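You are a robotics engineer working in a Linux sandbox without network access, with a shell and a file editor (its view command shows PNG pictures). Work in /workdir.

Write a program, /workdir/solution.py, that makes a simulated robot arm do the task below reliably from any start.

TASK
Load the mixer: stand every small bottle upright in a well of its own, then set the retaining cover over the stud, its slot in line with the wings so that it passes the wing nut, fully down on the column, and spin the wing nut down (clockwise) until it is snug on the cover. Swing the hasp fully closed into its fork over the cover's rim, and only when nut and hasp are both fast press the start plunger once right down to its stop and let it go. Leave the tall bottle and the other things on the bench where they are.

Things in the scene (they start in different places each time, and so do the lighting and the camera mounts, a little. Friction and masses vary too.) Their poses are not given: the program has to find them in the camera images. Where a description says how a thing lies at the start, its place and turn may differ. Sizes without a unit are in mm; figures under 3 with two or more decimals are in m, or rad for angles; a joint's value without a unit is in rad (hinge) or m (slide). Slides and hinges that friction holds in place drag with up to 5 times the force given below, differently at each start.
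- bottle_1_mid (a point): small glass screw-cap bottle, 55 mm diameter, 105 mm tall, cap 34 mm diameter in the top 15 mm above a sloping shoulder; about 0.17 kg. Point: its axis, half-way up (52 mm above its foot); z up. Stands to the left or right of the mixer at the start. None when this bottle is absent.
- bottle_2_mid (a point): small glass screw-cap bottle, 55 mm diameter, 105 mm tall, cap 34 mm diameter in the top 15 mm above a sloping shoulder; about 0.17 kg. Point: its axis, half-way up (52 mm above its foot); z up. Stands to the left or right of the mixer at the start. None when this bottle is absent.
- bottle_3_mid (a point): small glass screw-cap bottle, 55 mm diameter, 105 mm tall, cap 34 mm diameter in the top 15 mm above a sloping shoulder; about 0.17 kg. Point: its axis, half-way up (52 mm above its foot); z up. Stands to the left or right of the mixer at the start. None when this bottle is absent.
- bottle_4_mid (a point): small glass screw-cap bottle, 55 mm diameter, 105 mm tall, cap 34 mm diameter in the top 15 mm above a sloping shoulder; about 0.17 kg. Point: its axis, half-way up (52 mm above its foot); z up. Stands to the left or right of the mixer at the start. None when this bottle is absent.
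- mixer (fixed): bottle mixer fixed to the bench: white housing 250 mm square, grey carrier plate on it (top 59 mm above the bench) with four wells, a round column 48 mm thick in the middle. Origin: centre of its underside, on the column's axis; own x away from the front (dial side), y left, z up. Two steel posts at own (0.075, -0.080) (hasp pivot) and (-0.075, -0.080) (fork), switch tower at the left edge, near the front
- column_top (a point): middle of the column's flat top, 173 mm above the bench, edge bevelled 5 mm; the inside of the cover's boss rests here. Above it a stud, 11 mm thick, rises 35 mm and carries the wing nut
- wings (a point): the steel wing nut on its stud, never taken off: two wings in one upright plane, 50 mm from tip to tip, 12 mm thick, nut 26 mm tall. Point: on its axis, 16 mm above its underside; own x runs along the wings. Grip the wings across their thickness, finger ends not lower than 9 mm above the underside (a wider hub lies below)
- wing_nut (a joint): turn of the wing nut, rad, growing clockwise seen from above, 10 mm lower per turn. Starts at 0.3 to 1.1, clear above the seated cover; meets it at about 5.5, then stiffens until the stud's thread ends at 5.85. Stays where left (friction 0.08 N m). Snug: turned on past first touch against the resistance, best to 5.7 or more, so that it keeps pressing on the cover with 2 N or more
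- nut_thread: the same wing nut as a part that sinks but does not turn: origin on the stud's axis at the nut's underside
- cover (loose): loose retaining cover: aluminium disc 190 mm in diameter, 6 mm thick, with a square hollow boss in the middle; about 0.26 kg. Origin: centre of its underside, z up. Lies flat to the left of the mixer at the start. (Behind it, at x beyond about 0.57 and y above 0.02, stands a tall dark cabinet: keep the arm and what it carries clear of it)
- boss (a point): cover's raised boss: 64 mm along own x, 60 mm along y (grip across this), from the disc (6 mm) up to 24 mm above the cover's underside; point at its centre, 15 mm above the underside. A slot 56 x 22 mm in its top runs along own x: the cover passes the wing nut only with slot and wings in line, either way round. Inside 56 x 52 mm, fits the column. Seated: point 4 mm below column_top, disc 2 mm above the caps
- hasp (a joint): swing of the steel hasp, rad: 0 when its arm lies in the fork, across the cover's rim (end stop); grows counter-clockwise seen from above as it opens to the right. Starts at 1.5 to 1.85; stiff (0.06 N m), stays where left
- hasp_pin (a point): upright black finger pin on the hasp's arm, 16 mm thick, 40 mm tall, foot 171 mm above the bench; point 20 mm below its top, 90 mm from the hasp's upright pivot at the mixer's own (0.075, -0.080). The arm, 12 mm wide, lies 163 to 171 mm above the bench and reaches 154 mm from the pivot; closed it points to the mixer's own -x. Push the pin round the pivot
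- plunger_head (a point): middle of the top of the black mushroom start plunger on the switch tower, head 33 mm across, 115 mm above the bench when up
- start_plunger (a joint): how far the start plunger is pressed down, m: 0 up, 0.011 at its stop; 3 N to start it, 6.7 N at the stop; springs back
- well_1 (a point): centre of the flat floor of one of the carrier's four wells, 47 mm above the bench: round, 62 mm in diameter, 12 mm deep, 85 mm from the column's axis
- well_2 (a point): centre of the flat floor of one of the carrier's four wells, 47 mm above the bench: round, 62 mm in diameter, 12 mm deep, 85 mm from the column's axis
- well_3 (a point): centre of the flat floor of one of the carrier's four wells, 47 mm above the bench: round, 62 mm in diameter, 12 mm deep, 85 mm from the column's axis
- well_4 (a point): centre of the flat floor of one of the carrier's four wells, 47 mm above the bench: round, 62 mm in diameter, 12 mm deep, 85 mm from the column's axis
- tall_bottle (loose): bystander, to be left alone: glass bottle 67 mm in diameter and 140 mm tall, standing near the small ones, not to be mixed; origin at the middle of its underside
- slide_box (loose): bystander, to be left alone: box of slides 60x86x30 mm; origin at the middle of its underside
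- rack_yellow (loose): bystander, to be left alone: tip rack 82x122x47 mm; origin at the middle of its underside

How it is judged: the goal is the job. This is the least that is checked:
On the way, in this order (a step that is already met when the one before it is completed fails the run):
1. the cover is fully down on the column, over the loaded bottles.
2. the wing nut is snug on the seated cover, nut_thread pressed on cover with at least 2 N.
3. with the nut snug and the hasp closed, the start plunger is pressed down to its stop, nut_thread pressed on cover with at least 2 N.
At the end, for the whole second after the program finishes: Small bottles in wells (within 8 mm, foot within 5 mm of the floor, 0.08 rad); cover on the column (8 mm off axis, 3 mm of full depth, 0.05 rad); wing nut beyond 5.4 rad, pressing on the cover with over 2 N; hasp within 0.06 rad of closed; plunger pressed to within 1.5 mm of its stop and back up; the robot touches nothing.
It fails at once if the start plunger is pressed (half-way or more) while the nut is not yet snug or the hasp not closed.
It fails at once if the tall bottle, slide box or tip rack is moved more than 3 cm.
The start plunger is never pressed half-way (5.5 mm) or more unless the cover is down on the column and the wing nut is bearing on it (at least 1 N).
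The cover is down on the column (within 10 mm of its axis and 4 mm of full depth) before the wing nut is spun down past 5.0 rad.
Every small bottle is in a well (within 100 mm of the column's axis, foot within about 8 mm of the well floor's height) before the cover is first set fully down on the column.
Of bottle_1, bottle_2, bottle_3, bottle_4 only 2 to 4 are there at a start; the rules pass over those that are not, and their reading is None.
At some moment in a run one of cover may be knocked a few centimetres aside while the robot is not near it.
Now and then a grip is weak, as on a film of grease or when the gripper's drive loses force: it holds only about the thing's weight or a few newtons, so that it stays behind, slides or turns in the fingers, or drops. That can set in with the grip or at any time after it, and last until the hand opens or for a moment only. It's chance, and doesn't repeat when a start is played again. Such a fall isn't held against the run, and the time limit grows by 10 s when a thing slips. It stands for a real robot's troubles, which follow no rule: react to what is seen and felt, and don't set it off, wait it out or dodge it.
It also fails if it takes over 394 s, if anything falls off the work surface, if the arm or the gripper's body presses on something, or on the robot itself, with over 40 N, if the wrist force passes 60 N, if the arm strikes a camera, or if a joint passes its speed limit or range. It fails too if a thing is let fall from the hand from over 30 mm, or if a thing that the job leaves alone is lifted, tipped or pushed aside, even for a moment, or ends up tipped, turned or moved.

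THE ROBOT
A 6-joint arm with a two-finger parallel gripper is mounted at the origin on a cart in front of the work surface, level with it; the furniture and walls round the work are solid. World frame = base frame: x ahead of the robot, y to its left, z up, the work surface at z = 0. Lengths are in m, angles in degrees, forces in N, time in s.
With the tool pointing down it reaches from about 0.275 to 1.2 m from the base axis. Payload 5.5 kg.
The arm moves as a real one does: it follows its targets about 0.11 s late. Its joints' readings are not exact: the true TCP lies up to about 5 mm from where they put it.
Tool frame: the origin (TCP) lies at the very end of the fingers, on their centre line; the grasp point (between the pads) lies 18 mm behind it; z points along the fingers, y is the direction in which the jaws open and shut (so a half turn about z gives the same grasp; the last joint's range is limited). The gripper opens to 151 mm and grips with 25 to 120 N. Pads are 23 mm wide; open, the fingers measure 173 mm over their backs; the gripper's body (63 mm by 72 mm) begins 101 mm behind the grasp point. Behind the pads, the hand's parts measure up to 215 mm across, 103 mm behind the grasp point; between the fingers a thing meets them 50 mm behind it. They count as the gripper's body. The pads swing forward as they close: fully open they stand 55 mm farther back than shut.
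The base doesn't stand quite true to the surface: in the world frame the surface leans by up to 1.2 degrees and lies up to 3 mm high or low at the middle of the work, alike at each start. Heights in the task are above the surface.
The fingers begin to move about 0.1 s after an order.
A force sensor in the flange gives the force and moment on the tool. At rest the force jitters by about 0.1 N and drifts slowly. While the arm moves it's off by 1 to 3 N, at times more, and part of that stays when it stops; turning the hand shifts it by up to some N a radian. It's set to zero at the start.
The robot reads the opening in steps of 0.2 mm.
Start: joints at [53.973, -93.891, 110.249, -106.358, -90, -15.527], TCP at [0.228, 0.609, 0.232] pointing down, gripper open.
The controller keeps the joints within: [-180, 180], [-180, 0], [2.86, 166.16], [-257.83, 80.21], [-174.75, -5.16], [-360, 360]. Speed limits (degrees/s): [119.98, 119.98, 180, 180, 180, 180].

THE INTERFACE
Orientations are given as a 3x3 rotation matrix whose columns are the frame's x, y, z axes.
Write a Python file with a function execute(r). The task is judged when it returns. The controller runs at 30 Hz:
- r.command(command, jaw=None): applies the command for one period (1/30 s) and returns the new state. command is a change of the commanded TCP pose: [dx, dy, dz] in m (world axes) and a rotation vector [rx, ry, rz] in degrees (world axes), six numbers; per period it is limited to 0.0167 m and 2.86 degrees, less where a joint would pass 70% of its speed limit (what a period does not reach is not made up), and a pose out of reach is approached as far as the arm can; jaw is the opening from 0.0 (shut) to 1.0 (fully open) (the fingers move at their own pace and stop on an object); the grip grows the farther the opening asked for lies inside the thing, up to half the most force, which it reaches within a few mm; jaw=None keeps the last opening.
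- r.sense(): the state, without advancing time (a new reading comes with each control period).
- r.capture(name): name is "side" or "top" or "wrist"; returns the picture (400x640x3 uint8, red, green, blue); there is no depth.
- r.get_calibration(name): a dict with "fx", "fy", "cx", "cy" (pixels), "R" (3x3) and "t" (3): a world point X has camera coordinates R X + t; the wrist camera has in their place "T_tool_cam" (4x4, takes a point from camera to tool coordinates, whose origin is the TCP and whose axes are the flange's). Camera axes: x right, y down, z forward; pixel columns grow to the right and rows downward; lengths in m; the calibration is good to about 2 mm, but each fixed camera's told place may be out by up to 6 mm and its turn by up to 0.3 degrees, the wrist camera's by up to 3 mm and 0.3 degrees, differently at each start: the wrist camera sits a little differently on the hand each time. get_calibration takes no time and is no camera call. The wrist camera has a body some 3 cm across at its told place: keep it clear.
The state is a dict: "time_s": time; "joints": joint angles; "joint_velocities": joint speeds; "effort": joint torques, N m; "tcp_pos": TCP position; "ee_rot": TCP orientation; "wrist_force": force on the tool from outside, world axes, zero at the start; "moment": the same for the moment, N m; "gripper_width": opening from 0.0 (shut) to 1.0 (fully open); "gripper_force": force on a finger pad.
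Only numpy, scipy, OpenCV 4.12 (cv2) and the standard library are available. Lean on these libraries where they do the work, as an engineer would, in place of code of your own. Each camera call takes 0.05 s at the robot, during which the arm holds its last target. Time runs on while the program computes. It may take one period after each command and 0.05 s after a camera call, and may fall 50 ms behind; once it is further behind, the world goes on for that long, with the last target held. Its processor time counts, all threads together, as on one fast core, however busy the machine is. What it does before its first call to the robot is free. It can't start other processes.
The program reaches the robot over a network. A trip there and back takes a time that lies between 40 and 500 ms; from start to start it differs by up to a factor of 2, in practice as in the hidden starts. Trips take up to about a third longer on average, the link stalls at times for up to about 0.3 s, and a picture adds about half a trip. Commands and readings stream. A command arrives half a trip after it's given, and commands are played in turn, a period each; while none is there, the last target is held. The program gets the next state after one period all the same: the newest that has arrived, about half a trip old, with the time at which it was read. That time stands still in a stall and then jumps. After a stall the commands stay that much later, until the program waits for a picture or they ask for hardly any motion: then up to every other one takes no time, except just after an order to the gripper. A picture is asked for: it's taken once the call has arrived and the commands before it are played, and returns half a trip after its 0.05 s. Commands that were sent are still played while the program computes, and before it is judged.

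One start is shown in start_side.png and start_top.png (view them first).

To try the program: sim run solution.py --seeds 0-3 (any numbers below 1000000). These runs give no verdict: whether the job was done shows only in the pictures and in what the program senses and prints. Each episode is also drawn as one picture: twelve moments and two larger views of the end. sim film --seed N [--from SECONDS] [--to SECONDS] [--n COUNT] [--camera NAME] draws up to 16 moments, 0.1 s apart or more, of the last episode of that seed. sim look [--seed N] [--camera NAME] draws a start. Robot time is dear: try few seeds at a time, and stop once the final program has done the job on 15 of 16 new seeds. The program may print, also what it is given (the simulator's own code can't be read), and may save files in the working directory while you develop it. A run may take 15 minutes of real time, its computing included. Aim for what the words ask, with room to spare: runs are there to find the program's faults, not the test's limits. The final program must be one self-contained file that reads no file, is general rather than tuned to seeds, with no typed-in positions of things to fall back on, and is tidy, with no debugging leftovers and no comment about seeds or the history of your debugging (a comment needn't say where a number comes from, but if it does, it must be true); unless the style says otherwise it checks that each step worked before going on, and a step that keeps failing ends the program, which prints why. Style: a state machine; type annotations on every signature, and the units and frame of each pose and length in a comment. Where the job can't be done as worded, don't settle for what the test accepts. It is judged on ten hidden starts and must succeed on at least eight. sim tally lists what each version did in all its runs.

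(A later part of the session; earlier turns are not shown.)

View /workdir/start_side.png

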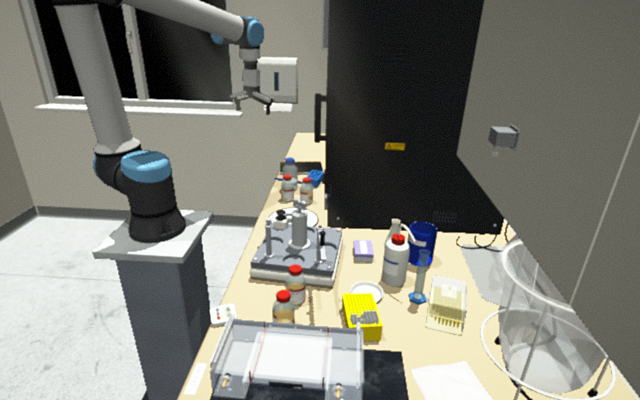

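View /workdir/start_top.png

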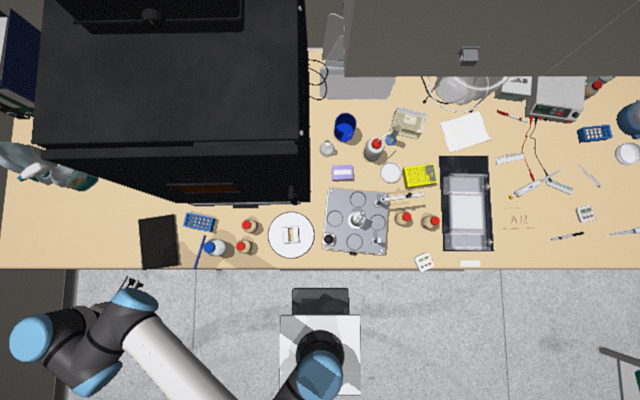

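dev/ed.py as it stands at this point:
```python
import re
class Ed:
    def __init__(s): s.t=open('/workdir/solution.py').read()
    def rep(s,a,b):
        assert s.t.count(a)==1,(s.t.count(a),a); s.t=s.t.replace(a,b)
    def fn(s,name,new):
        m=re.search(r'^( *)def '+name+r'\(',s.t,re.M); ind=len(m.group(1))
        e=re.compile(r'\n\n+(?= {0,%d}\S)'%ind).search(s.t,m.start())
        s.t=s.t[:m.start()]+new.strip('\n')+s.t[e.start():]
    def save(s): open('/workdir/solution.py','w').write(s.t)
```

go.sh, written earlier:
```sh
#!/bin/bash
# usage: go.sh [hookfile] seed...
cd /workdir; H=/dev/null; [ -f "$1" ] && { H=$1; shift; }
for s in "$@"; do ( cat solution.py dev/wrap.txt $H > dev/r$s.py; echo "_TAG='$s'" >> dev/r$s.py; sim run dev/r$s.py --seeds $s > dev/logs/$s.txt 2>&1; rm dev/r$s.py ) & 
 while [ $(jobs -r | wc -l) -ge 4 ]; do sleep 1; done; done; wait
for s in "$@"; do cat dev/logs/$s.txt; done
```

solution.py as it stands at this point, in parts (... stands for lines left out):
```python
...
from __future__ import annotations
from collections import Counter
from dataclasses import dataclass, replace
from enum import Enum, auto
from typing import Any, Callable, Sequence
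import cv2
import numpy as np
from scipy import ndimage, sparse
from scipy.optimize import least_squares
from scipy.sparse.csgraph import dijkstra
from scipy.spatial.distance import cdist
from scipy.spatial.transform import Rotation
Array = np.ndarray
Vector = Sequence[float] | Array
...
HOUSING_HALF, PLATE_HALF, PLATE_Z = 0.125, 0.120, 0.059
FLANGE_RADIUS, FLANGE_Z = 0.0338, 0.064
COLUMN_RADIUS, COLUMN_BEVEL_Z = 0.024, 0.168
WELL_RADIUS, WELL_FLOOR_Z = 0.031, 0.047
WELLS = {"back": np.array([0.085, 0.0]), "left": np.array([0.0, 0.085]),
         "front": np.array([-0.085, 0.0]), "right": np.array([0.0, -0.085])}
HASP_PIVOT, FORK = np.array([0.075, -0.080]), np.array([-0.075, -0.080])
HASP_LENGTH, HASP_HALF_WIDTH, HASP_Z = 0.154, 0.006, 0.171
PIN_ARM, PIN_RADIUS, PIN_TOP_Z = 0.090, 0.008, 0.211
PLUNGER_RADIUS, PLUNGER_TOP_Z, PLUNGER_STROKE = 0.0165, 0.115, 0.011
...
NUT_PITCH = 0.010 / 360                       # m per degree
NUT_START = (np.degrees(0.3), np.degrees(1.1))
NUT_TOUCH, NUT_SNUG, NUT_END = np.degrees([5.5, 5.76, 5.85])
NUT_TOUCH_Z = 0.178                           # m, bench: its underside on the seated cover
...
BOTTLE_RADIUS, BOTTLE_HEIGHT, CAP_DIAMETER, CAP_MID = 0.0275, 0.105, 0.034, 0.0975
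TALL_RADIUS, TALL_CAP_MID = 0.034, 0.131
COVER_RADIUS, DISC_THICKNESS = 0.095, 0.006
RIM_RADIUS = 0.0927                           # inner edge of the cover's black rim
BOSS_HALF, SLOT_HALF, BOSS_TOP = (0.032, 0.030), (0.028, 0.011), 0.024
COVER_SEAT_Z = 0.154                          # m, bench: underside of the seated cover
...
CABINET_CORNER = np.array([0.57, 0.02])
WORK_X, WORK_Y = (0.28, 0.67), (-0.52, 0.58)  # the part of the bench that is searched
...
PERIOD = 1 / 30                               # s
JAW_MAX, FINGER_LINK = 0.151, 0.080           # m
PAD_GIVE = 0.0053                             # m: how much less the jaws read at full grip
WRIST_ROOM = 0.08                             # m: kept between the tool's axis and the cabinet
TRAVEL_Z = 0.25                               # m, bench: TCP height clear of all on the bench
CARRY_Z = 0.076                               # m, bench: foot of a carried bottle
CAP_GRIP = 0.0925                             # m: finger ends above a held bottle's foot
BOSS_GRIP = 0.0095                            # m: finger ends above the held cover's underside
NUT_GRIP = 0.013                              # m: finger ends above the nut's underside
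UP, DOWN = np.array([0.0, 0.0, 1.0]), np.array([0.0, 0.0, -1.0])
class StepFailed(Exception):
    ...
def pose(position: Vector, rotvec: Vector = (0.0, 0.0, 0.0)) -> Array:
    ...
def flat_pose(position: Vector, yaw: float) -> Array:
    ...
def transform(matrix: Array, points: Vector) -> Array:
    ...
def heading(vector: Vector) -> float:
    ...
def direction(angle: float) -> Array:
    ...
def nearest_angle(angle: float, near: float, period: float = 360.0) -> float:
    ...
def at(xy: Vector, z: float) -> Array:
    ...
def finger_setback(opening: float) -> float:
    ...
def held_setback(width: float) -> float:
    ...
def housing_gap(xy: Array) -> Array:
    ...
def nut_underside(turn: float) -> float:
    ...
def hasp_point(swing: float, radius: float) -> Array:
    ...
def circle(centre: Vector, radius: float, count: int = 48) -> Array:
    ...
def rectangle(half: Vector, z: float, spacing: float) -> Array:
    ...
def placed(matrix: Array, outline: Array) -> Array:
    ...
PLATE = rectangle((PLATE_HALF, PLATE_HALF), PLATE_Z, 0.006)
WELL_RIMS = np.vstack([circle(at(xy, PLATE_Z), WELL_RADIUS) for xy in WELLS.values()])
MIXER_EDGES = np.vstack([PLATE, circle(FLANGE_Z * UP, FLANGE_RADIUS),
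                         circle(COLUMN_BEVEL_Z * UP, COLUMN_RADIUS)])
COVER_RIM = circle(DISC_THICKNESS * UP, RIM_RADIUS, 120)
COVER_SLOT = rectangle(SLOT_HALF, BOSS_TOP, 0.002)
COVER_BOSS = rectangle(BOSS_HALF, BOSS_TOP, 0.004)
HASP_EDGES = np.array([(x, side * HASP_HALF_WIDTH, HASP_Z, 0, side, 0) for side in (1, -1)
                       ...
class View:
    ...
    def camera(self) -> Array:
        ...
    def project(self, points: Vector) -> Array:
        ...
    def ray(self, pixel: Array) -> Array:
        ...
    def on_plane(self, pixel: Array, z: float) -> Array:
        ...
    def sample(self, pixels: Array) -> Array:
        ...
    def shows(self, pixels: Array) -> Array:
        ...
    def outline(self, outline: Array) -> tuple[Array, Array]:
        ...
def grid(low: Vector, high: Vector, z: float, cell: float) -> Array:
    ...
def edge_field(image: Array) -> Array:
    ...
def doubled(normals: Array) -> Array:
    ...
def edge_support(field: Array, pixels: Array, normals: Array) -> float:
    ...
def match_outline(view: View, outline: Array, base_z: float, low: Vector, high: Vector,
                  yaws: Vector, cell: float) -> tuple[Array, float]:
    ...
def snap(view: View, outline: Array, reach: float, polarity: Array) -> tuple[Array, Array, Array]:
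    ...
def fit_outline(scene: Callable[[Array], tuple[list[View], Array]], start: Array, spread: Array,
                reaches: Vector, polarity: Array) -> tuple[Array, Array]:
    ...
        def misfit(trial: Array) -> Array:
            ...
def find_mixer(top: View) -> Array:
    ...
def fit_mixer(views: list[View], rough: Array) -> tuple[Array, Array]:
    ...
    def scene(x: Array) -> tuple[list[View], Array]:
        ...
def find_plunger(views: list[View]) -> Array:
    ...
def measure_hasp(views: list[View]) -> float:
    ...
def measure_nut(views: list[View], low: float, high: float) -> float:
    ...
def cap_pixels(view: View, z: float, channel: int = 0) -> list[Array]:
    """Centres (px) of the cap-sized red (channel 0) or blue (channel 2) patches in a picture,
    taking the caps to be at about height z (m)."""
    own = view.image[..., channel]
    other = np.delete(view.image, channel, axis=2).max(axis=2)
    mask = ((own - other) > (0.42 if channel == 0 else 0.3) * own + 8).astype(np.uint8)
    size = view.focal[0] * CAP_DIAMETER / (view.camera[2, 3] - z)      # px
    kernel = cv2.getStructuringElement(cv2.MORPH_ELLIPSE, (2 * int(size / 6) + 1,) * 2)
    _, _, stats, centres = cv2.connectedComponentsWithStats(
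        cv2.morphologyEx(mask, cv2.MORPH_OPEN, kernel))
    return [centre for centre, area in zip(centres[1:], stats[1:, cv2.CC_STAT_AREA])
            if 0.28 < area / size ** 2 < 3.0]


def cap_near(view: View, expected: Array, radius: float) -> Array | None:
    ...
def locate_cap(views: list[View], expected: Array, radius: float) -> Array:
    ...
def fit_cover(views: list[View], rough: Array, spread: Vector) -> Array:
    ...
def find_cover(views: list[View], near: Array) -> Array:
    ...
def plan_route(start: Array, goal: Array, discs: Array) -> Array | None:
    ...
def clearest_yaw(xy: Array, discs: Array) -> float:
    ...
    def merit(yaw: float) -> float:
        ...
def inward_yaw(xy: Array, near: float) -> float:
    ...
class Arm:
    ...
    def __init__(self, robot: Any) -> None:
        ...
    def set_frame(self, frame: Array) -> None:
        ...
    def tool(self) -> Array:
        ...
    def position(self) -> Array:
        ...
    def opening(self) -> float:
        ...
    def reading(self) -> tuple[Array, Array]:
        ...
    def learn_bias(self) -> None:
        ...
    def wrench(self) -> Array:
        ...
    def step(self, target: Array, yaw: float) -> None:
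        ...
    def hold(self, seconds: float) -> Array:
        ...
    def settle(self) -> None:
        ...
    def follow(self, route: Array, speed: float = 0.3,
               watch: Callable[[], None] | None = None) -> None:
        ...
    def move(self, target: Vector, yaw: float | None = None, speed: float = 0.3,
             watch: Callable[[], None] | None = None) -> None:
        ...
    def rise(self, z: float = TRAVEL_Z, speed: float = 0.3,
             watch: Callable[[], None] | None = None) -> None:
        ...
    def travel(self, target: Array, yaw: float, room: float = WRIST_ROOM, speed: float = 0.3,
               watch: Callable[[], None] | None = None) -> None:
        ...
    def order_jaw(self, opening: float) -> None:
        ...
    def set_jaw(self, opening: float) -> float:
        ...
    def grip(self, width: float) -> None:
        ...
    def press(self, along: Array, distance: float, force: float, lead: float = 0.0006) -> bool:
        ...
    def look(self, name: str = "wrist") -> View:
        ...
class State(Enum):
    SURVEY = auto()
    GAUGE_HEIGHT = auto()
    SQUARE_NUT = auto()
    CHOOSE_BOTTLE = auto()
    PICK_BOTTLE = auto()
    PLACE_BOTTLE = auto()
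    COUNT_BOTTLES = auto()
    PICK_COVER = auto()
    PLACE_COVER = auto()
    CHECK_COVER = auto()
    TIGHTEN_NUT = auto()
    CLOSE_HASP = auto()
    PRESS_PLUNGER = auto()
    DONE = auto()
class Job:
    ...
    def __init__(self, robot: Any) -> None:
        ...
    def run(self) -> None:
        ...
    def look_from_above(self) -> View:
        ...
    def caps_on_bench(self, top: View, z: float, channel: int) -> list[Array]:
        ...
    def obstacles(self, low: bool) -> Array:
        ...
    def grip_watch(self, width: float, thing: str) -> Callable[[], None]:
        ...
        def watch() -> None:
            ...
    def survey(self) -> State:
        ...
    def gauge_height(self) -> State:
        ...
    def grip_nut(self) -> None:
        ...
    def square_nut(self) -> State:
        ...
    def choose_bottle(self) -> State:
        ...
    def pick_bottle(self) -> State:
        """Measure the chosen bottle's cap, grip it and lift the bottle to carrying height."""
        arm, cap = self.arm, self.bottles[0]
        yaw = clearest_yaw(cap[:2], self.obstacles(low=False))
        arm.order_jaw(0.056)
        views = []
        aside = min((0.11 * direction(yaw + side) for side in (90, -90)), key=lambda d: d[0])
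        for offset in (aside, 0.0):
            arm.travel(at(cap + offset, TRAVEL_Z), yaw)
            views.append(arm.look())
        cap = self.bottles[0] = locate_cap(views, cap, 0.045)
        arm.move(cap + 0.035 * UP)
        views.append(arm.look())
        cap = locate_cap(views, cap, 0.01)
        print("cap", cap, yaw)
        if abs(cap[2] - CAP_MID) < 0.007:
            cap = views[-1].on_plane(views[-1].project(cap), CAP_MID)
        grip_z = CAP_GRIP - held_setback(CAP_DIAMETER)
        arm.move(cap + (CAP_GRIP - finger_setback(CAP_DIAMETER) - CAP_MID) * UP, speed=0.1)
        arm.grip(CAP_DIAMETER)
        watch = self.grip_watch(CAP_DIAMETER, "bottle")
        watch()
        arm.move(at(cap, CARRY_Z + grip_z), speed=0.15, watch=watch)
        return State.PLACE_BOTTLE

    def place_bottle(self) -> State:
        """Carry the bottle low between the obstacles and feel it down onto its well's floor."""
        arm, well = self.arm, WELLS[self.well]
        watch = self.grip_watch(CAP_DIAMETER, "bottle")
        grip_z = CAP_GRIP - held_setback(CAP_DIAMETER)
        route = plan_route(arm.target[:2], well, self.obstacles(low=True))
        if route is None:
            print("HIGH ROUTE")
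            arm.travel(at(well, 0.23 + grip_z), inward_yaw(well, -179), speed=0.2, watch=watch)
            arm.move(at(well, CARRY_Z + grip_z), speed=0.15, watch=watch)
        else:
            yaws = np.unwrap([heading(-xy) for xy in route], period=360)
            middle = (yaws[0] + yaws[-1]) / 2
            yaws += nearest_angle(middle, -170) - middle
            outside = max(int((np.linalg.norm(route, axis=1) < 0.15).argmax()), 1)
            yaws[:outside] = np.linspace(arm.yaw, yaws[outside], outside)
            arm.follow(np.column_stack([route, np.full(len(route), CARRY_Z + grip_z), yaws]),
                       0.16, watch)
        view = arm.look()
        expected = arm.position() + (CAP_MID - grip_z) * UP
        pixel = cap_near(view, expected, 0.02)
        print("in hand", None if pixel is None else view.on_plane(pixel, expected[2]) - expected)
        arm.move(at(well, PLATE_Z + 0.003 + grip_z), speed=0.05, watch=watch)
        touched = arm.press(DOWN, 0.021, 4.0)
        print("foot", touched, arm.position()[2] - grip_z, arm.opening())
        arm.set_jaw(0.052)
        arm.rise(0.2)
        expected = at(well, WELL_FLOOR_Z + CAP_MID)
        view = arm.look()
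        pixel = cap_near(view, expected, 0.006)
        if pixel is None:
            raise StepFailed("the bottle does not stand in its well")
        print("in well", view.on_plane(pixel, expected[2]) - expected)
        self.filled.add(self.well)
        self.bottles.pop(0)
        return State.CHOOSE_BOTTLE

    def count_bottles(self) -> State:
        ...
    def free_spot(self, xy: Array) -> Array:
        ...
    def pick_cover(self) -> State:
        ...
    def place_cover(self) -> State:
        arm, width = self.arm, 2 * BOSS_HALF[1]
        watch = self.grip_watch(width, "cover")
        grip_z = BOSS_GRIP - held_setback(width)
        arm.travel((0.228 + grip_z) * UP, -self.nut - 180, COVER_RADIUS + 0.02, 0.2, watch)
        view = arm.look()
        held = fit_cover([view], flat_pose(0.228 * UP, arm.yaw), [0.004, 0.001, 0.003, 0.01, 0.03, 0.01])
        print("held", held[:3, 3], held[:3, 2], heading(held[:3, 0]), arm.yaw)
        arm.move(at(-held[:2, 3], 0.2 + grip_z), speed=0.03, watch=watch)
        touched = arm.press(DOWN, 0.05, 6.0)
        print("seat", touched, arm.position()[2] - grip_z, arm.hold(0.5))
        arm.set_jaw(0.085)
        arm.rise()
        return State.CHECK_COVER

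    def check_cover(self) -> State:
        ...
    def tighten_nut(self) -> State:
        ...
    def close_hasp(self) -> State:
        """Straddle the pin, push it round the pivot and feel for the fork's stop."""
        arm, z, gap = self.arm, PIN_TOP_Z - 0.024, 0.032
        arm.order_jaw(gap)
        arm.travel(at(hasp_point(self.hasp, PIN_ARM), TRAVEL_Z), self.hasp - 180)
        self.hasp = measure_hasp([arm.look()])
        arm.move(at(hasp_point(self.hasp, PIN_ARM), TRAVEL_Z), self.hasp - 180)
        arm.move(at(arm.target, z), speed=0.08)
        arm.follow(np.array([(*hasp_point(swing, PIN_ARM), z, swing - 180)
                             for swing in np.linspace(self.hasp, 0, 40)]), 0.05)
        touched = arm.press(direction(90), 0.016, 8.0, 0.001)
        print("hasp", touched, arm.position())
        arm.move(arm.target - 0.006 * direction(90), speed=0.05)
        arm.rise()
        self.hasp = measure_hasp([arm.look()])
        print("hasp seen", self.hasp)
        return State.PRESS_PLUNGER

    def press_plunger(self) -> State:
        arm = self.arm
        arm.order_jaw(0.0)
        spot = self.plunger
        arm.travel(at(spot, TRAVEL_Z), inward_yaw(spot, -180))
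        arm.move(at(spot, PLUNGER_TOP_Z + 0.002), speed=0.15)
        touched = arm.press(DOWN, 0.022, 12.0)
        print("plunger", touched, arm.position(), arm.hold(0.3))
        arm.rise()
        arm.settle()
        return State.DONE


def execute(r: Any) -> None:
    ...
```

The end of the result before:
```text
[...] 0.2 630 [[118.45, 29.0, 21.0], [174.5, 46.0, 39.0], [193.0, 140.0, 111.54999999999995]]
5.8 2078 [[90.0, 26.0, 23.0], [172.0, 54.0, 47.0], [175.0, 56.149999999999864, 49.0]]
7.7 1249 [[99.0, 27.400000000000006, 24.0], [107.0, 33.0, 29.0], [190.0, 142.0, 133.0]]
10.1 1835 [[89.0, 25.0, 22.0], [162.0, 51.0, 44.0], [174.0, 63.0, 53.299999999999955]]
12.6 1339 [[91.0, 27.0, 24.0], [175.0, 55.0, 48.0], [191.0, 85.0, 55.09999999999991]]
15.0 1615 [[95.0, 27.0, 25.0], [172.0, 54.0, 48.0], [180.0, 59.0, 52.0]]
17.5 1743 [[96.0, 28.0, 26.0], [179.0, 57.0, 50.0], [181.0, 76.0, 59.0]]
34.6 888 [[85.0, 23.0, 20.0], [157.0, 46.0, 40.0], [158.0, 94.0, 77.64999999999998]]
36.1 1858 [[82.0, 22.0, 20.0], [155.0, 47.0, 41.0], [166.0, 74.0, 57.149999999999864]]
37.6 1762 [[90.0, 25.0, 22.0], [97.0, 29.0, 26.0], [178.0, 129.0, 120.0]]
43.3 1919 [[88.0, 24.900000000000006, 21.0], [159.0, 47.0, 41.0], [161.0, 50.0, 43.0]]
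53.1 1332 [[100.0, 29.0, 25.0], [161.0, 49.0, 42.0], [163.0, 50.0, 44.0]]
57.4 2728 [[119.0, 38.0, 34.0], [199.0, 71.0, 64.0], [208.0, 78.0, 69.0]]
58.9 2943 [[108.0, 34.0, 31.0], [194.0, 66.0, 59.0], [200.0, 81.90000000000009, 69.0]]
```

```bash
cd /workdir; python3 - <<'E'
import sys;sys.path.insert(0,'dev')
from ed import Ed
e=Ed()
e.rep("(0.42 if channel == 0 else 0.3) * own + 8","0.27 * own + 5")
e.rep("cap = views[-1].on_plane(views[-1].project(cap), CAP_MID)","cap = views[-1].on_plane(views[-1].project(cap), (cap[2] + CAP_MID) / 2)")
e.rep('''        arm.move(at(-held[:2, 3], 0.2 + grip_z), speed=0.03, watch=watch)
        touched = arm.press(DOWN, 0.05, 6.0)
''','''        sag = 0.228 - held[2, 3]
        for high, low in ((0.198, 0.189), (0.177, 0.165), (0.157, 0.148)):
            arm.move(at(-held[:2, 3], high + grip_z + sag), speed=0.03 if high > 0.19 else 0.012, watch=watch)
            touched = arm.press(DOWN, high - low, 6.0)
            if touched:
                break
''')
e.rep("np.linspace(self.hasp, 0, 40)]), 0.05)","np.linspace(self.hasp, -3.5, 40)]), 0.06)")
e.rep("arm.press(direction(90), 0.016, 8.0, 0.001)","arm.press(direction(90), 0.012, 6.0, 0.0012)")
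e.rep('''        touched = arm.press(DOWN, 0.022, 12.0)
''','''        arm.move(at(spot, PLUNGER_TOP_Z - PLUNGER_STROKE + 0.003), speed=0.01)
        touched = arm.press(DOWN, 0.007, 5.0, 0.0008)
''')
e.rep('''        touched = arm.press(DOWN, 0.021, 4.0)
        print("foot", touched, arm.position()[2] - grip_z, arm.opening())''','''        touched = arm.press(DOWN, 0.021, 3.0, 0.0007)
        print("foot", touched, arm.position()[2] - grip_z, arm.opening())''')
e.save()
E
time dev/go.sh 1 2 3 4 5 6 7 8 | grep -v "CHOOSE\|^1 run"
```

```text
seed 1: ran (162.27 s, 1.26 s of it while the program computed)
  peaks (forces smoothed over 0.04 s; joint_speed as a share of its limit): {'wrist_N': 21.69, 'joint_speed': 0.47}
  printed:
       0.0 s  SURVEY
      16.7 s  GAUGE_HEIGHT
    gauge 0.0005210323245036091 34.188733853924695 94.0 [array([ 0.0551, -0.2771,  0.0975]), array([-0.0327, -0.2812,  0.0975]), array([-0.0326,  0.4629,  0.0975])]
      23.6 s  SQUARE_NUT
    0.0064175000000000005 [-2.8557  4.1239 10.0356  1.645   1.1654  0.0809]
      28.4 s  PICK_BOTTLE
    cap [ 0.0512 -0.2745  0.0985] -130.0
      36.8 s  PLACE_BOTTLE
    in hand [-0.0021 -0.0003  0.    ]
    foot True 0.05438899596771382 0.026997758620689656
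    in well [0.0011 0.0012 0.    ]
      46.3 s  PICK_BOTTLE
    cap [-0.0375 -0.2776  0.0981] -180.0
      54.4 s  PLACE_BOTTLE
    in hand [-0.0002  0.0005  0.    ]
    foot True 0.048902866157723074 0.028546810344827585
    in well [-0.  0.  0.]
      64.6 s  PICK_BOTTLE
    cap [-0.0306  0.4687  0.0983] -225.0
      73.7 s  PLACE_BOTTLE
    in hand [ 0.0003 -0.001   0.    ]
    foot True 0.0454107577184224 0.02898939655172414
    in well [-0.0007 -0.0016  0.    ]
      86.0 s  PICK_COVER
    cover [-0.0574  0.2453 -0.0005] -227.25386937193744 -47.428378247877305 [-0.0012  0.0003  1.    ] False
      97.0 s  PLACE_COVER
    held [-0.0009  0.0004  0.2284] [-0.002   0.0001  1.    ] 145.67663398052977 -214.18873385392473
    seat True 0.1518120778265666 [ 0.51   -0.064   0.4781 -0.1245 -0.1293  0.0044]
     116.9 s  CHECK_COVER
    seated [ 0.0002 -0.0004  0.1522] [0.0036 0.0072 1.    ]
     117.5 s  TIGHTEN_NUT
    nut 330.25540052058994 [-1.6229  1.069  13.0268  0.3302  0.6712  0.3788] 0.0064175000000000005 [-0.0005  0.0009]
    nut seen 331.0
     138.4 s  CLOSE_HASP
    hasp True [-0.0149 -0.0707  0.1873]
    hasp seen 0.0
     152.0 s  PRESS_PLUNGER
    plunger True [-0.0849  0.1028  0.1045] [-4.44    3.4499  9.8753  1.3638  1.8089  0.0082]
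    Mixer loaded, fastened and started.
    END 160.775 plunger [-0.085   0.1029] tall [array([-0.061 ,  0.5532])] frame [ 0.5212 -0.1322  0.0003] 5.633219059185964
seed 1 drawn, picture: /workdir/pics/film_9_1.png
seed 2: stopped at 108.31 s: the arm or the gripper's body pressed on something with over 40 N (gripper body/arm wrist3 on gel_imager_c14) (108.31 s, 0.97 s of it while the program computed)
  peaks (forces smoothed over 0.04 s; joint_speed as a share of its limit): {'wrist_N': 42.78, 'joint_speed': 0.44}
  printed:
       0.0 s  SURVEY
      17.8 s  GAUGE_HEIGHT
    gauge 0.001588833353038055 42.188733853924695 100.0 [array([ 0.0268, -0.2156,  0.0975]), array([-0.0599,  0.4154,  0.0975]), array([-0.1068,  0.5099,  0.0975])]
      24.7 s  SQUARE_NUT
    0.0068600862068965525 [-5.9504  3.4243 12.7031  1.2815  2.4215 -0.0875]
      30.3 s  PICK_BOTTLE
    cap [ 0.0272 -0.2145  0.0976] -180.0
      40.1 s  PLACE_BOTTLE
    in hand [-0.0001  0.0004  0.    ]
    foot True 0.04831127144016695 0.028325517241379314
    in well [ 0.0002 -0.      0.    ]
      51.6 s  PICK_BOTTLE
    cap [-0.0549  0.4151  0.0988] -175.0
      62.5 s  PLACE_BOTTLE
    in hand [-0.0004 -0.0001  0.    ]
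    foot True 0.045335900318877825 0.029210689655172414
    in well [-0.0004  0.0002  0.    ]
      77.0 s  PICK_BOTTLE
    cap [-0.1014  0.5099  0.0988] -180.0
      87.6 s  PLACE_BOTTLE
    in hand [-0.     -0.0003  0.    ]
    foot True 0.04545294153562035 0.02898939655172414
    in well [-0.0006 -0.0007  0.    ]
     101.5 s  PICK_COVER
seed 2 drawn, picture: /workdir/pics/film_8_2.png
seed 3: ran (225.45 s, 1.48 s of it while the program computed)
  peaks (forces smoothed over 0.04 s; joint_speed as a share of its limit): {'wrist_N': 21.91, 'joint_speed': 0.54}
  printed:
       0.0 s  SURVEY
      17.6 s  GAUGE_HEIGHT
    gauge -4.3834860463672076e-05 22.188733853924695 94.0 [array([ 0.0349, -0.1922,  0.0975]), array([-0.0016,  0.4106,  0.0975]), array([-0.0493,  0.4942,  0.0975]), array([-0.0631, -0.1927,  0.0975])]
      25.4 s  SQUARE_NUT
    0.00752396551724138 [-4.853   5.2888 11.6854  1.9901  1.9575  0.0763]
      30.2 s  PICK_BOTTLE
    cap [ 0.0316 -0.1863  0.0986] -175.0
      39.9 s  PLACE_BOTTLE
    in hand [-0.0007 -0.0001  0.    ]
    foot True 0.049134669809545894 0.028325517241379314
    in well [0.0002 0.0001 0.    ]
      52.2 s  PICK_BOTTLE
    cap [-0.0669 -0.1864  0.0985] -180.0
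      60.8 s  PLACE_BOTTLE
    in hand [-0.      0.0006  0.    ]
    foot True 0.04853336214566609 0.028546810344827585
    in well [0.     0.0001 0.    ]
      72.3 s  PICK_BOTTLE
    cap [0.0008 0.416  0.0986] -180.0
      83.2 s  PLACE_BOTTLE
    in hand [ 0.0005  0.0001 -0.    ]
    foot True 0.0455567842372904 0.029210689655172414
    in well [ 0.0004 -0.0009  0.    ]
      98.0 s  PICK_BOTTLE
    cap [-0.0467  0.5     0.1024] -105.0
              failed: the bottle is not in the hand
     108.6 s  COUNT_BOTTLES
     112.5 s  PICK_BOTTLE
    cap [-0.0486  0.5008  0.103 ] -105.0
     121.5 s  PLACE_BOTTLE
    in hand [ 0.0002 -0.0002  0.    ]
    foot True 0.047606080138444556 0.028325517241379314
    in well [0.0007 0.0008 0.    ]
     134.6 s  PICK_COVER
    cover [-0.095   0.256  -0.0006] -211.59585063076136 -31.291115492134 [-0.0058 -0.0008  1.    ] False
     145.8 s  PLACE_COVER
              failed: the cover is not in the hand
     146.4 s  PICK_COVER
    cover [-0.0952  0.2558 -0.0005] -211.86583155579441 -31.72915545607187 [-0.0038 -0.0002  1.    ] False
     156.7 s  PLACE_COVER
    held [-0.001   0.0003  0.2286] [-0.0028 -0.0021  1.    ] 157.98324079378713 -202.1887338539247
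    seat True 0.15166565366354653 [ 0.7558  0.1503  0.4558 -0.117  -0.1441  0.0083]
     178.6 s  CHECK_COVER
    seated [ 0.0002 -0.0005  0.1522] [0.0013 0.0003 1.    ]
     179.4 s  TIGHTEN_NUT
    nut 330.25540052058994 [-1.1928  0.8153 12.2171  0.2392  0.5881  0.3755] 0.0061962068965517245 [-0.0006  0.0011]
    nut seen 330.0
     200.9 s  CLOSE_HASP
    hasp True [-0.015  -0.0706  0.1873]
    hasp seen 0.0
     214.9 s  PRESS_PLUNGER
    plunger True [-0.0847  0.1027  0.1045] [-6.0466  4.6096 13.3804  1.6822  2.5611  0.0083]
    Mixer loaded, fastened and started.
    END 223.825 plunger [-0.0848  0.1028] tall [array([0.0178, 0.6432]), array([-0.0028,  0.5515]), array([-0.1131,  0.5682])] frame [ 0.5126 -0.1537  0.0005] 0.6522657507835474
seed 3 drawn, picture: /workdir/pics/film_11_3.png
seed 4: ran (157.68 s, 1.16 s of it while the program computed)
  peaks (forces smoothed over 0.04 s; joint_speed as a share of its limit): {'wrist_N': 22.51, 'joint_speed': 0.45}
  printed:
       0.0 s  SURVEY
      18.4 s  GAUGE_HEIGHT
    gauge 0.003705383457887436 48.188733853924695 93.0 [array([-0.0171, -0.238 ,  0.0975]), array([-0.0849,  0.454 ,  0.0975])]
      24.1 s  SQUARE_NUT
    0.0066387931034482765 [-3.1099  2.5898  9.4437  1.0621  1.3121  0.0672]
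      29.8 s  PICK_BOTTLE
    cap [-0.0225 -0.2343  0.0986] -180.0
      39.7 s  PLACE_BOTTLE
    in hand [-0.0002  0.001   0.    ]
    foot True 0.05171304355980455 0.027661637931034485
    in well [-0.0016 -0.0014  0.    ]
      50.5 s  PICK_BOTTLE
    cap [-0.0878  0.4592  0.101 ] -140.0
      62.4 s  PLACE_BOTTLE
    in hand [ 0.0001 -0.0006 -0.    ]
    foot True 0.047055225962907454 0.028546810344827585
    in well [-0.0002  0.0005  0.    ]
      76.2 s  PICK_COVER
    cover [-0.0767  0.285   0.0003] -166.1464648349367 13.695344210269127 [ 0.0009 -0.0041  1.    ] False
      88.5 s  PLACE_COVER
    held [-0.0006  0.0003  0.2277] [-0.0023  0.0053  1.    ] 131.60525821657734 -228.1887338539247
    seat True 0.1525024861743377 [ 0.4519 -0.3583 -0.0628 -0.0675 -0.1794  0.0114]
     111.7 s  CHECK_COVER
    seated [ 0.0003 -0.0004  0.1523] [-0.0004  0.0025  1.    ]
     112.5 s  TIGHTEN_NUT
    nut 330.25540052058994 [-1.2241  0.3593 12.1448  0.1249  0.4881  0.3575] 0.0061962068965517245 [-0.0006  0.001 ]
    nut seen 329.0
     133.3 s  CLOSE_HASP
    hasp True [-0.0149 -0.0707  0.1871]
    hasp seen 0.0
     146.9 s  PRESS_PLUNGER
    plunger True [-0.0845  0.103   0.1044] [-6.6988  3.0579 13.6793  1.16    2.8176  0.0043]
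    Mixer loaded, fastened and started.
    END 156.15 plunger [-0.0847  0.103 ] tall [array([-0.0726,  0.6311]), array([-0.0798,  0.5363]), array([-0.199,  0.456])] frame [ 0.5297 -0.1455  0.0004] -6.3395310041738355
seed 4 drawn, picture: /workdir/pics/film_10_4.png
seed 5: stopped at 108.01 s: the arm or the gripper's body pressed on something with over 40 N (gripper body on gel_imager_c14) (108.01 s, 1.23 s of it while the program computed)
  peaks (forces smoothed over 0.04 s; joint_speed as a share of its limit): {'wrist_N': 42.54, 'joint_speed': 0.47}
  printed:
       0.0 s  SURVEY
      17.0 s  GAUGE_HEIGHT
    gauge 0.0028588353483391116 16.188733853924695 93.0 [array([ 0.0383, -0.3022,  0.0975]), array([-0.084 ,  0.4441,  0.0975]), array([-0.058 , -0.2409,  0.0975])]
      22.9 s  SQUARE_NUT
    0.0064175000000000005 [-5.1604  4.251  12.4413  1.6931  2.1344 -0.1038]
      27.9 s  PICK_BOTTLE
    cap [-0.0653 -0.2404  0.0981] -180.0
      37.2 s  PLACE_BOTTLE
    in hand [-0.0005 -0.0001  0.    ]
    foot True 0.04900858812380138 0.028325517241379314
    in well [-0.0003  0.      0.    ]
      48.8 s  PICK_BOTTLE
    cap [ 0.0312 -0.3025  0.0983] -165.0
      57.3 s  PLACE_BOTTLE
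    in hand [-0.      0.0003  0.    ]
    foot True 0.04915192855364653 0.028546810344827585
    in well [ 0.0001 -0.0004  0.    ]
      67.6 s  PICK_BOTTLE
    cap [-0.0872  0.4463  0.0973] -190.0
              failed: the bottle is not in the hand
      76.9 s  COUNT_BOTTLES
      80.5 s  PICK_BOTTLE
    cap [-0.0883  0.4446  0.0971] -195.0
      89.3 s  PLACE_BOTTLE
    in hand [ 0.0001 -0.0007  0.    ]
    foot True 0.04508938144822228 0.02898939655172414
    in well [-0.0007 -0.0012  0.    ]
     102.3 s  PICK_COVER
seed 5 drawn, picture: /workdir/pics/film_12_5.png
seed 6: ran (212.7 s, 1.02 s of it while the program computed)
  peaks (forces smoothed over 0.04 s; joint_speed as a share of its limit): {'wrist_N': 22.03, 'joint_speed': 0.47}
  printed:
       0.0 s  SURVEY
      18.7 s  GAUGE_HEIGHT
    gauge -0.0009052591509464622 59.188733853924695 98.0 [array([-0.0504,  0.4495,  0.0975]), array([-0.0314, -0.2052,  0.0975]), array([-0.0504, -0.2903,  0.0975]), array([-0.1525,  0.5563,  0.0975])]
      27.6 s  SQUARE_NUT
    0.00752396551724138 [-5.1804  3.2038 11.4705  1.3617  1.9595 -0.0915]
      33.1 s  PICK_BOTTLE
    cap [-0.0369 -0.199   0.0983] -180.0
      42.8 s  PLACE_BOTTLE
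    in hand [-0.0007 -0.0004  0.    ]
    foot True 0.048867932562553174 0.028768103448275864
    in well [-0.0002 -0.0002  0.    ]
      56.1 s  PICK_BOTTLE
    cap [-0.0564 -0.2843  0.0981] -180.0
      65.2 s  PLACE_BOTTLE
    in hand [-0.0004  0.0006  0.    ]
    foot True 0.048829148569612485 0.02810422413793104
    in well [-0.0005  0.0002  0.    ]
      77.2 s  PICK_BOTTLE
    cap [-0.0478  0.4558  0.0984] -180.0
      88.4 s  PLACE_BOTTLE
    in hand [0.0005 0.0004 0.    ]
    foot True 0.045504458474822845 0.02898939655172414
    in well [ 0.     -0.0004  0.    ]
     104.4 s  PICK_BOTTLE
    cap [-0.1488  0.5632  0.0993] -180.0
     117.5 s  PLACE_BOTTLE
    in hand [ 0.0003 -0.0005  0.    ]
    foot True 0.04563965986296506 0.02898939655172414
    in well [-0.0004 -0.0005  0.    ]
     132.6 s  PICK_COVER
    cover [-0.0768  0.2725 -0.0005] -199.77119562069188 -19.82691652151389 [-0.0052  0.002   1.    ] False
     144.1 s  PLACE_COVER
    held [-0.0008  0.0007  0.2285] [-0.0027  0.0038  1.    ] 120.59602510291106 -239.1887338539247
    seat True 0.15187649713247384 [ 0.8828 -0.0702  0.2221 -0.0803 -0.1442  0.015 ]
     166.5 s  CHECK_COVER
    seated [ 0.0003 -0.0004  0.1522] [-0.0012  0.0046  1.    ]
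     167.4 s  TIGHTEN_NUT
    nut 330.25540052058994 [-1.2554  0.7123 11.8253  0.1673  0.5027  0.3277] 0.0061962068965517245 [-0.0005  0.0012]
    nut seen 330.0
     188.0 s  CLOSE_HASP
    hasp True [-0.0149 -0.0706  0.1872]
    hasp seen 0.0
     202.0 s  PRESS_PLUNGER
    plunger True [-0.0848  0.1029  0.1044] [-7.1981  4.3066 14.3796  1.6205  2.9408  0.0099]
    Mixer loaded, fastened and started.
    END 211.1417 plunger [-0.085   0.1029] tall [array([-0.1394,  0.4226])] frame [ 0.5216 -0.1505  0.0004] -2.2402463191770923
seed 6 drawn, picture: /workdir/pics/film_13_6.png
seed 7: ran (221.27 s, 1.18 s of it while the program computed)
  peaks (forces smoothed over 0.04 s; joint_speed as a share of its limit): {'wrist_N': 22.56, 'joint_speed': 0.47}
  printed:
       0.0 s  SURVEY
      18.7 s  GAUGE_HEIGHT
    gauge 0.000774264258750039 30.188733853924695 103.0 [array([-0.0022, -0.2096,  0.0975]), array([-0.0511,  0.4687,  0.0975]), array([-0.134 ,  0.4733,  0.0975]), array([-0.1809,  0.5469,  0.0975])]
      26.4 s  SQUARE_NUT
    0.0064175000000000005 [-5.146   4.1932 11.6731  1.5124  2.1518 -0.0889]
      31.5 s  PICK_BOTTLE
    cap [-0.0067 -0.2119  0.0977] -105.0
      40.6 s  PLACE_BOTTLE
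    in hand [-0.0002 -0.0002  0.    ]
    foot True 0.048368496895994734 0.028546810344827585
    in well [-0.0001 -0.001   0.    ]
      54.4 s  PICK_BOTTLE
    cap [-0.048   0.4673  0.0989] -215.0
      64.9 s  PLACE_BOTTLE
    in hand [-0.0008 -0.0002  0.    ]
    foot True 0.04512378368322112 0.029210689655172414
    in well [-0.0016  0.0004  0.    ]
      81.2 s  PICK_BOTTLE
    cap [-0.1311  0.473   0.0995] -170.0
      92.2 s  PLACE_BOTTLE
    in hand [0.0004 0.0002 0.    ]
    foot True 0.04561037940035795 0.029210689655172414
    in well [ 0.0001 -0.0005  0.    ]
     108.3 s  PICK_BOTTLE
    cap [-0.1776  0.5473  0.1002] -180.0
     121.4 s  PLACE_BOTTLE
    in hand [ 0.0001 -0.0005  0.    ]
    foot True 0.04581062010265924 0.029210689655172414
    in well [-0.0004 -0.0004  0.    ]
     136.9 s  PICK_COVER
    cover [-0.1452  0.3359  0.0002] -170.5380315398346 9.465598519074154 [-0.0038 -0.0024  1.    ] False
     149.1 s  PLACE_COVER
    held [-0.0008  0.0002  0.2287] [-0.0043  0.0021  1.    ] 149.80789391973153 -210.1887338539247
    seat True 0.15191893694789715 [ 0.2934 -0.3923  0.1934 -0.0613 -0.1067  0.0098]
     173.8 s  CHECK_COVER
    seated [ 0.0002 -0.0003  0.1526] [0.0019 0.0006 1.    ]
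     174.7 s  TIGHTEN_NUT
    nut 330.25540052058994 [-1.3644  0.7475 12.1799  0.2     0.5657  0.3714] 0.0061962068965517245 [-0.0007  0.0009]
    nut seen 331.0
     196.5 s  CLOSE_HASP
    hasp True [-0.0149 -0.0708  0.1871]
    hasp seen 0.0
     210.6 s  PRESS_PLUNGER
    plunger True [-0.0848  0.1031  0.1045] [-7.2738  3.4954 14.9616  1.3695  3.0529  0.0185]
    Mixer loaded, fastened and started.
    END 219.725 plunger [-0.085   0.1031] tall [array([-0.0506,  0.631 ]), array([-0.0585,  0.5367]), array([-0.015 , -0.2872])] frame [ 0.5235 -0.1338  0.0004] -4.311326060991928
seed 7 drawn, picture: /workdir/pics/film_14_7.png
seed 8: ran (146.08 s, 1.23 s of it while the program computed)
  peaks (forces smoothed over 0.04 s; joint_speed as a share of its limit): {'wrist_N': 22.27, 'joint_speed': 0.45}
  printed:
       0.0 s  SURVEY
      17.2 s  GAUGE_HEIGHT
    gauge 0.0005078144663568998 61.188733853924695 93.0 [array([0.0073, 0.4283, 0.0975]), array([-0.0887, -0.2222,  0.0975])]
      24.1 s  SQUARE_NUT
    0.0064175000000000005 [-3.3613  2.8951  9.7508  1.1979  1.3608  0.0643]
      29.4 s  PICK_BOTTLE
    cap [-0.093  -0.2181  0.0984] -180.0
      38.0 s  PLACE_BOTTLE
    in hand [-0.0003  0.0004  0.    ]
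    foot True 0.05189462357702285 0.027661637931034485
    in well [0.0001 0.0012 0.    ]
      47.4 s  PICK_BOTTLE
    cap [0.0085 0.4321 0.0971] -185.0
      57.0 s  PLACE_BOTTLE
    in hand [ 0.0003 -0.0005  0.    ]
    foot True 0.045331287991905195 0.02898939655172414
    in well [-0.0004 -0.0005  0.    ]
      69.5 s  PICK_COVER
    cover [-0.0099  0.2974 -0.0001] -200.1920674889812 -20.128944272072555 [-0.0033  0.0006  1.    ] False
      81.0 s  PLACE_COVER
    held [-0.0006  0.0007  0.2284] [-0.0019  0.0051  1.    ] 118.28525285488439 -241.1887338539247
    seat True 0.1520919154293186 [ 0.5911 -0.5196  0.4351 -0.0866 -0.1166 -0.0038]
     102.0 s  CHECK_COVER
    seated [ 0.0002 -0.0005  0.1524] [0.0035 0.003  1.    ]
     102.7 s  TIGHTEN_NUT
    nut 330.25540052058994 [-0.9013  0.751  12.3849  0.4229  0.3997  0.3851] 0.0061962068965517245 [-0.0005  0.0011]
    nut seen 332.0
     122.5 s  CLOSE_HASP
    hasp True [-0.015  -0.0705  0.1873]
    hasp seen 0.0
     136.0 s  PRESS_PLUNGER
    plunger True [-0.0848  0.1028  0.1044] [-4.4947  2.969  10.0683  1.3177  1.9415 -0.0088]
    Mixer loaded, fastened and started.
    END 144.6167 plunger [-0.0849  0.1028] tall [array([ 0.003 , -0.3019])] frame [ 0.5176 -0.1311  0.0003] 3.451635634261853
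seed 8 drawn, picture: /workdir/pics/film_15_8.png

real	9m28.885s
user	0m2.151s
sys	0m0.612s
```

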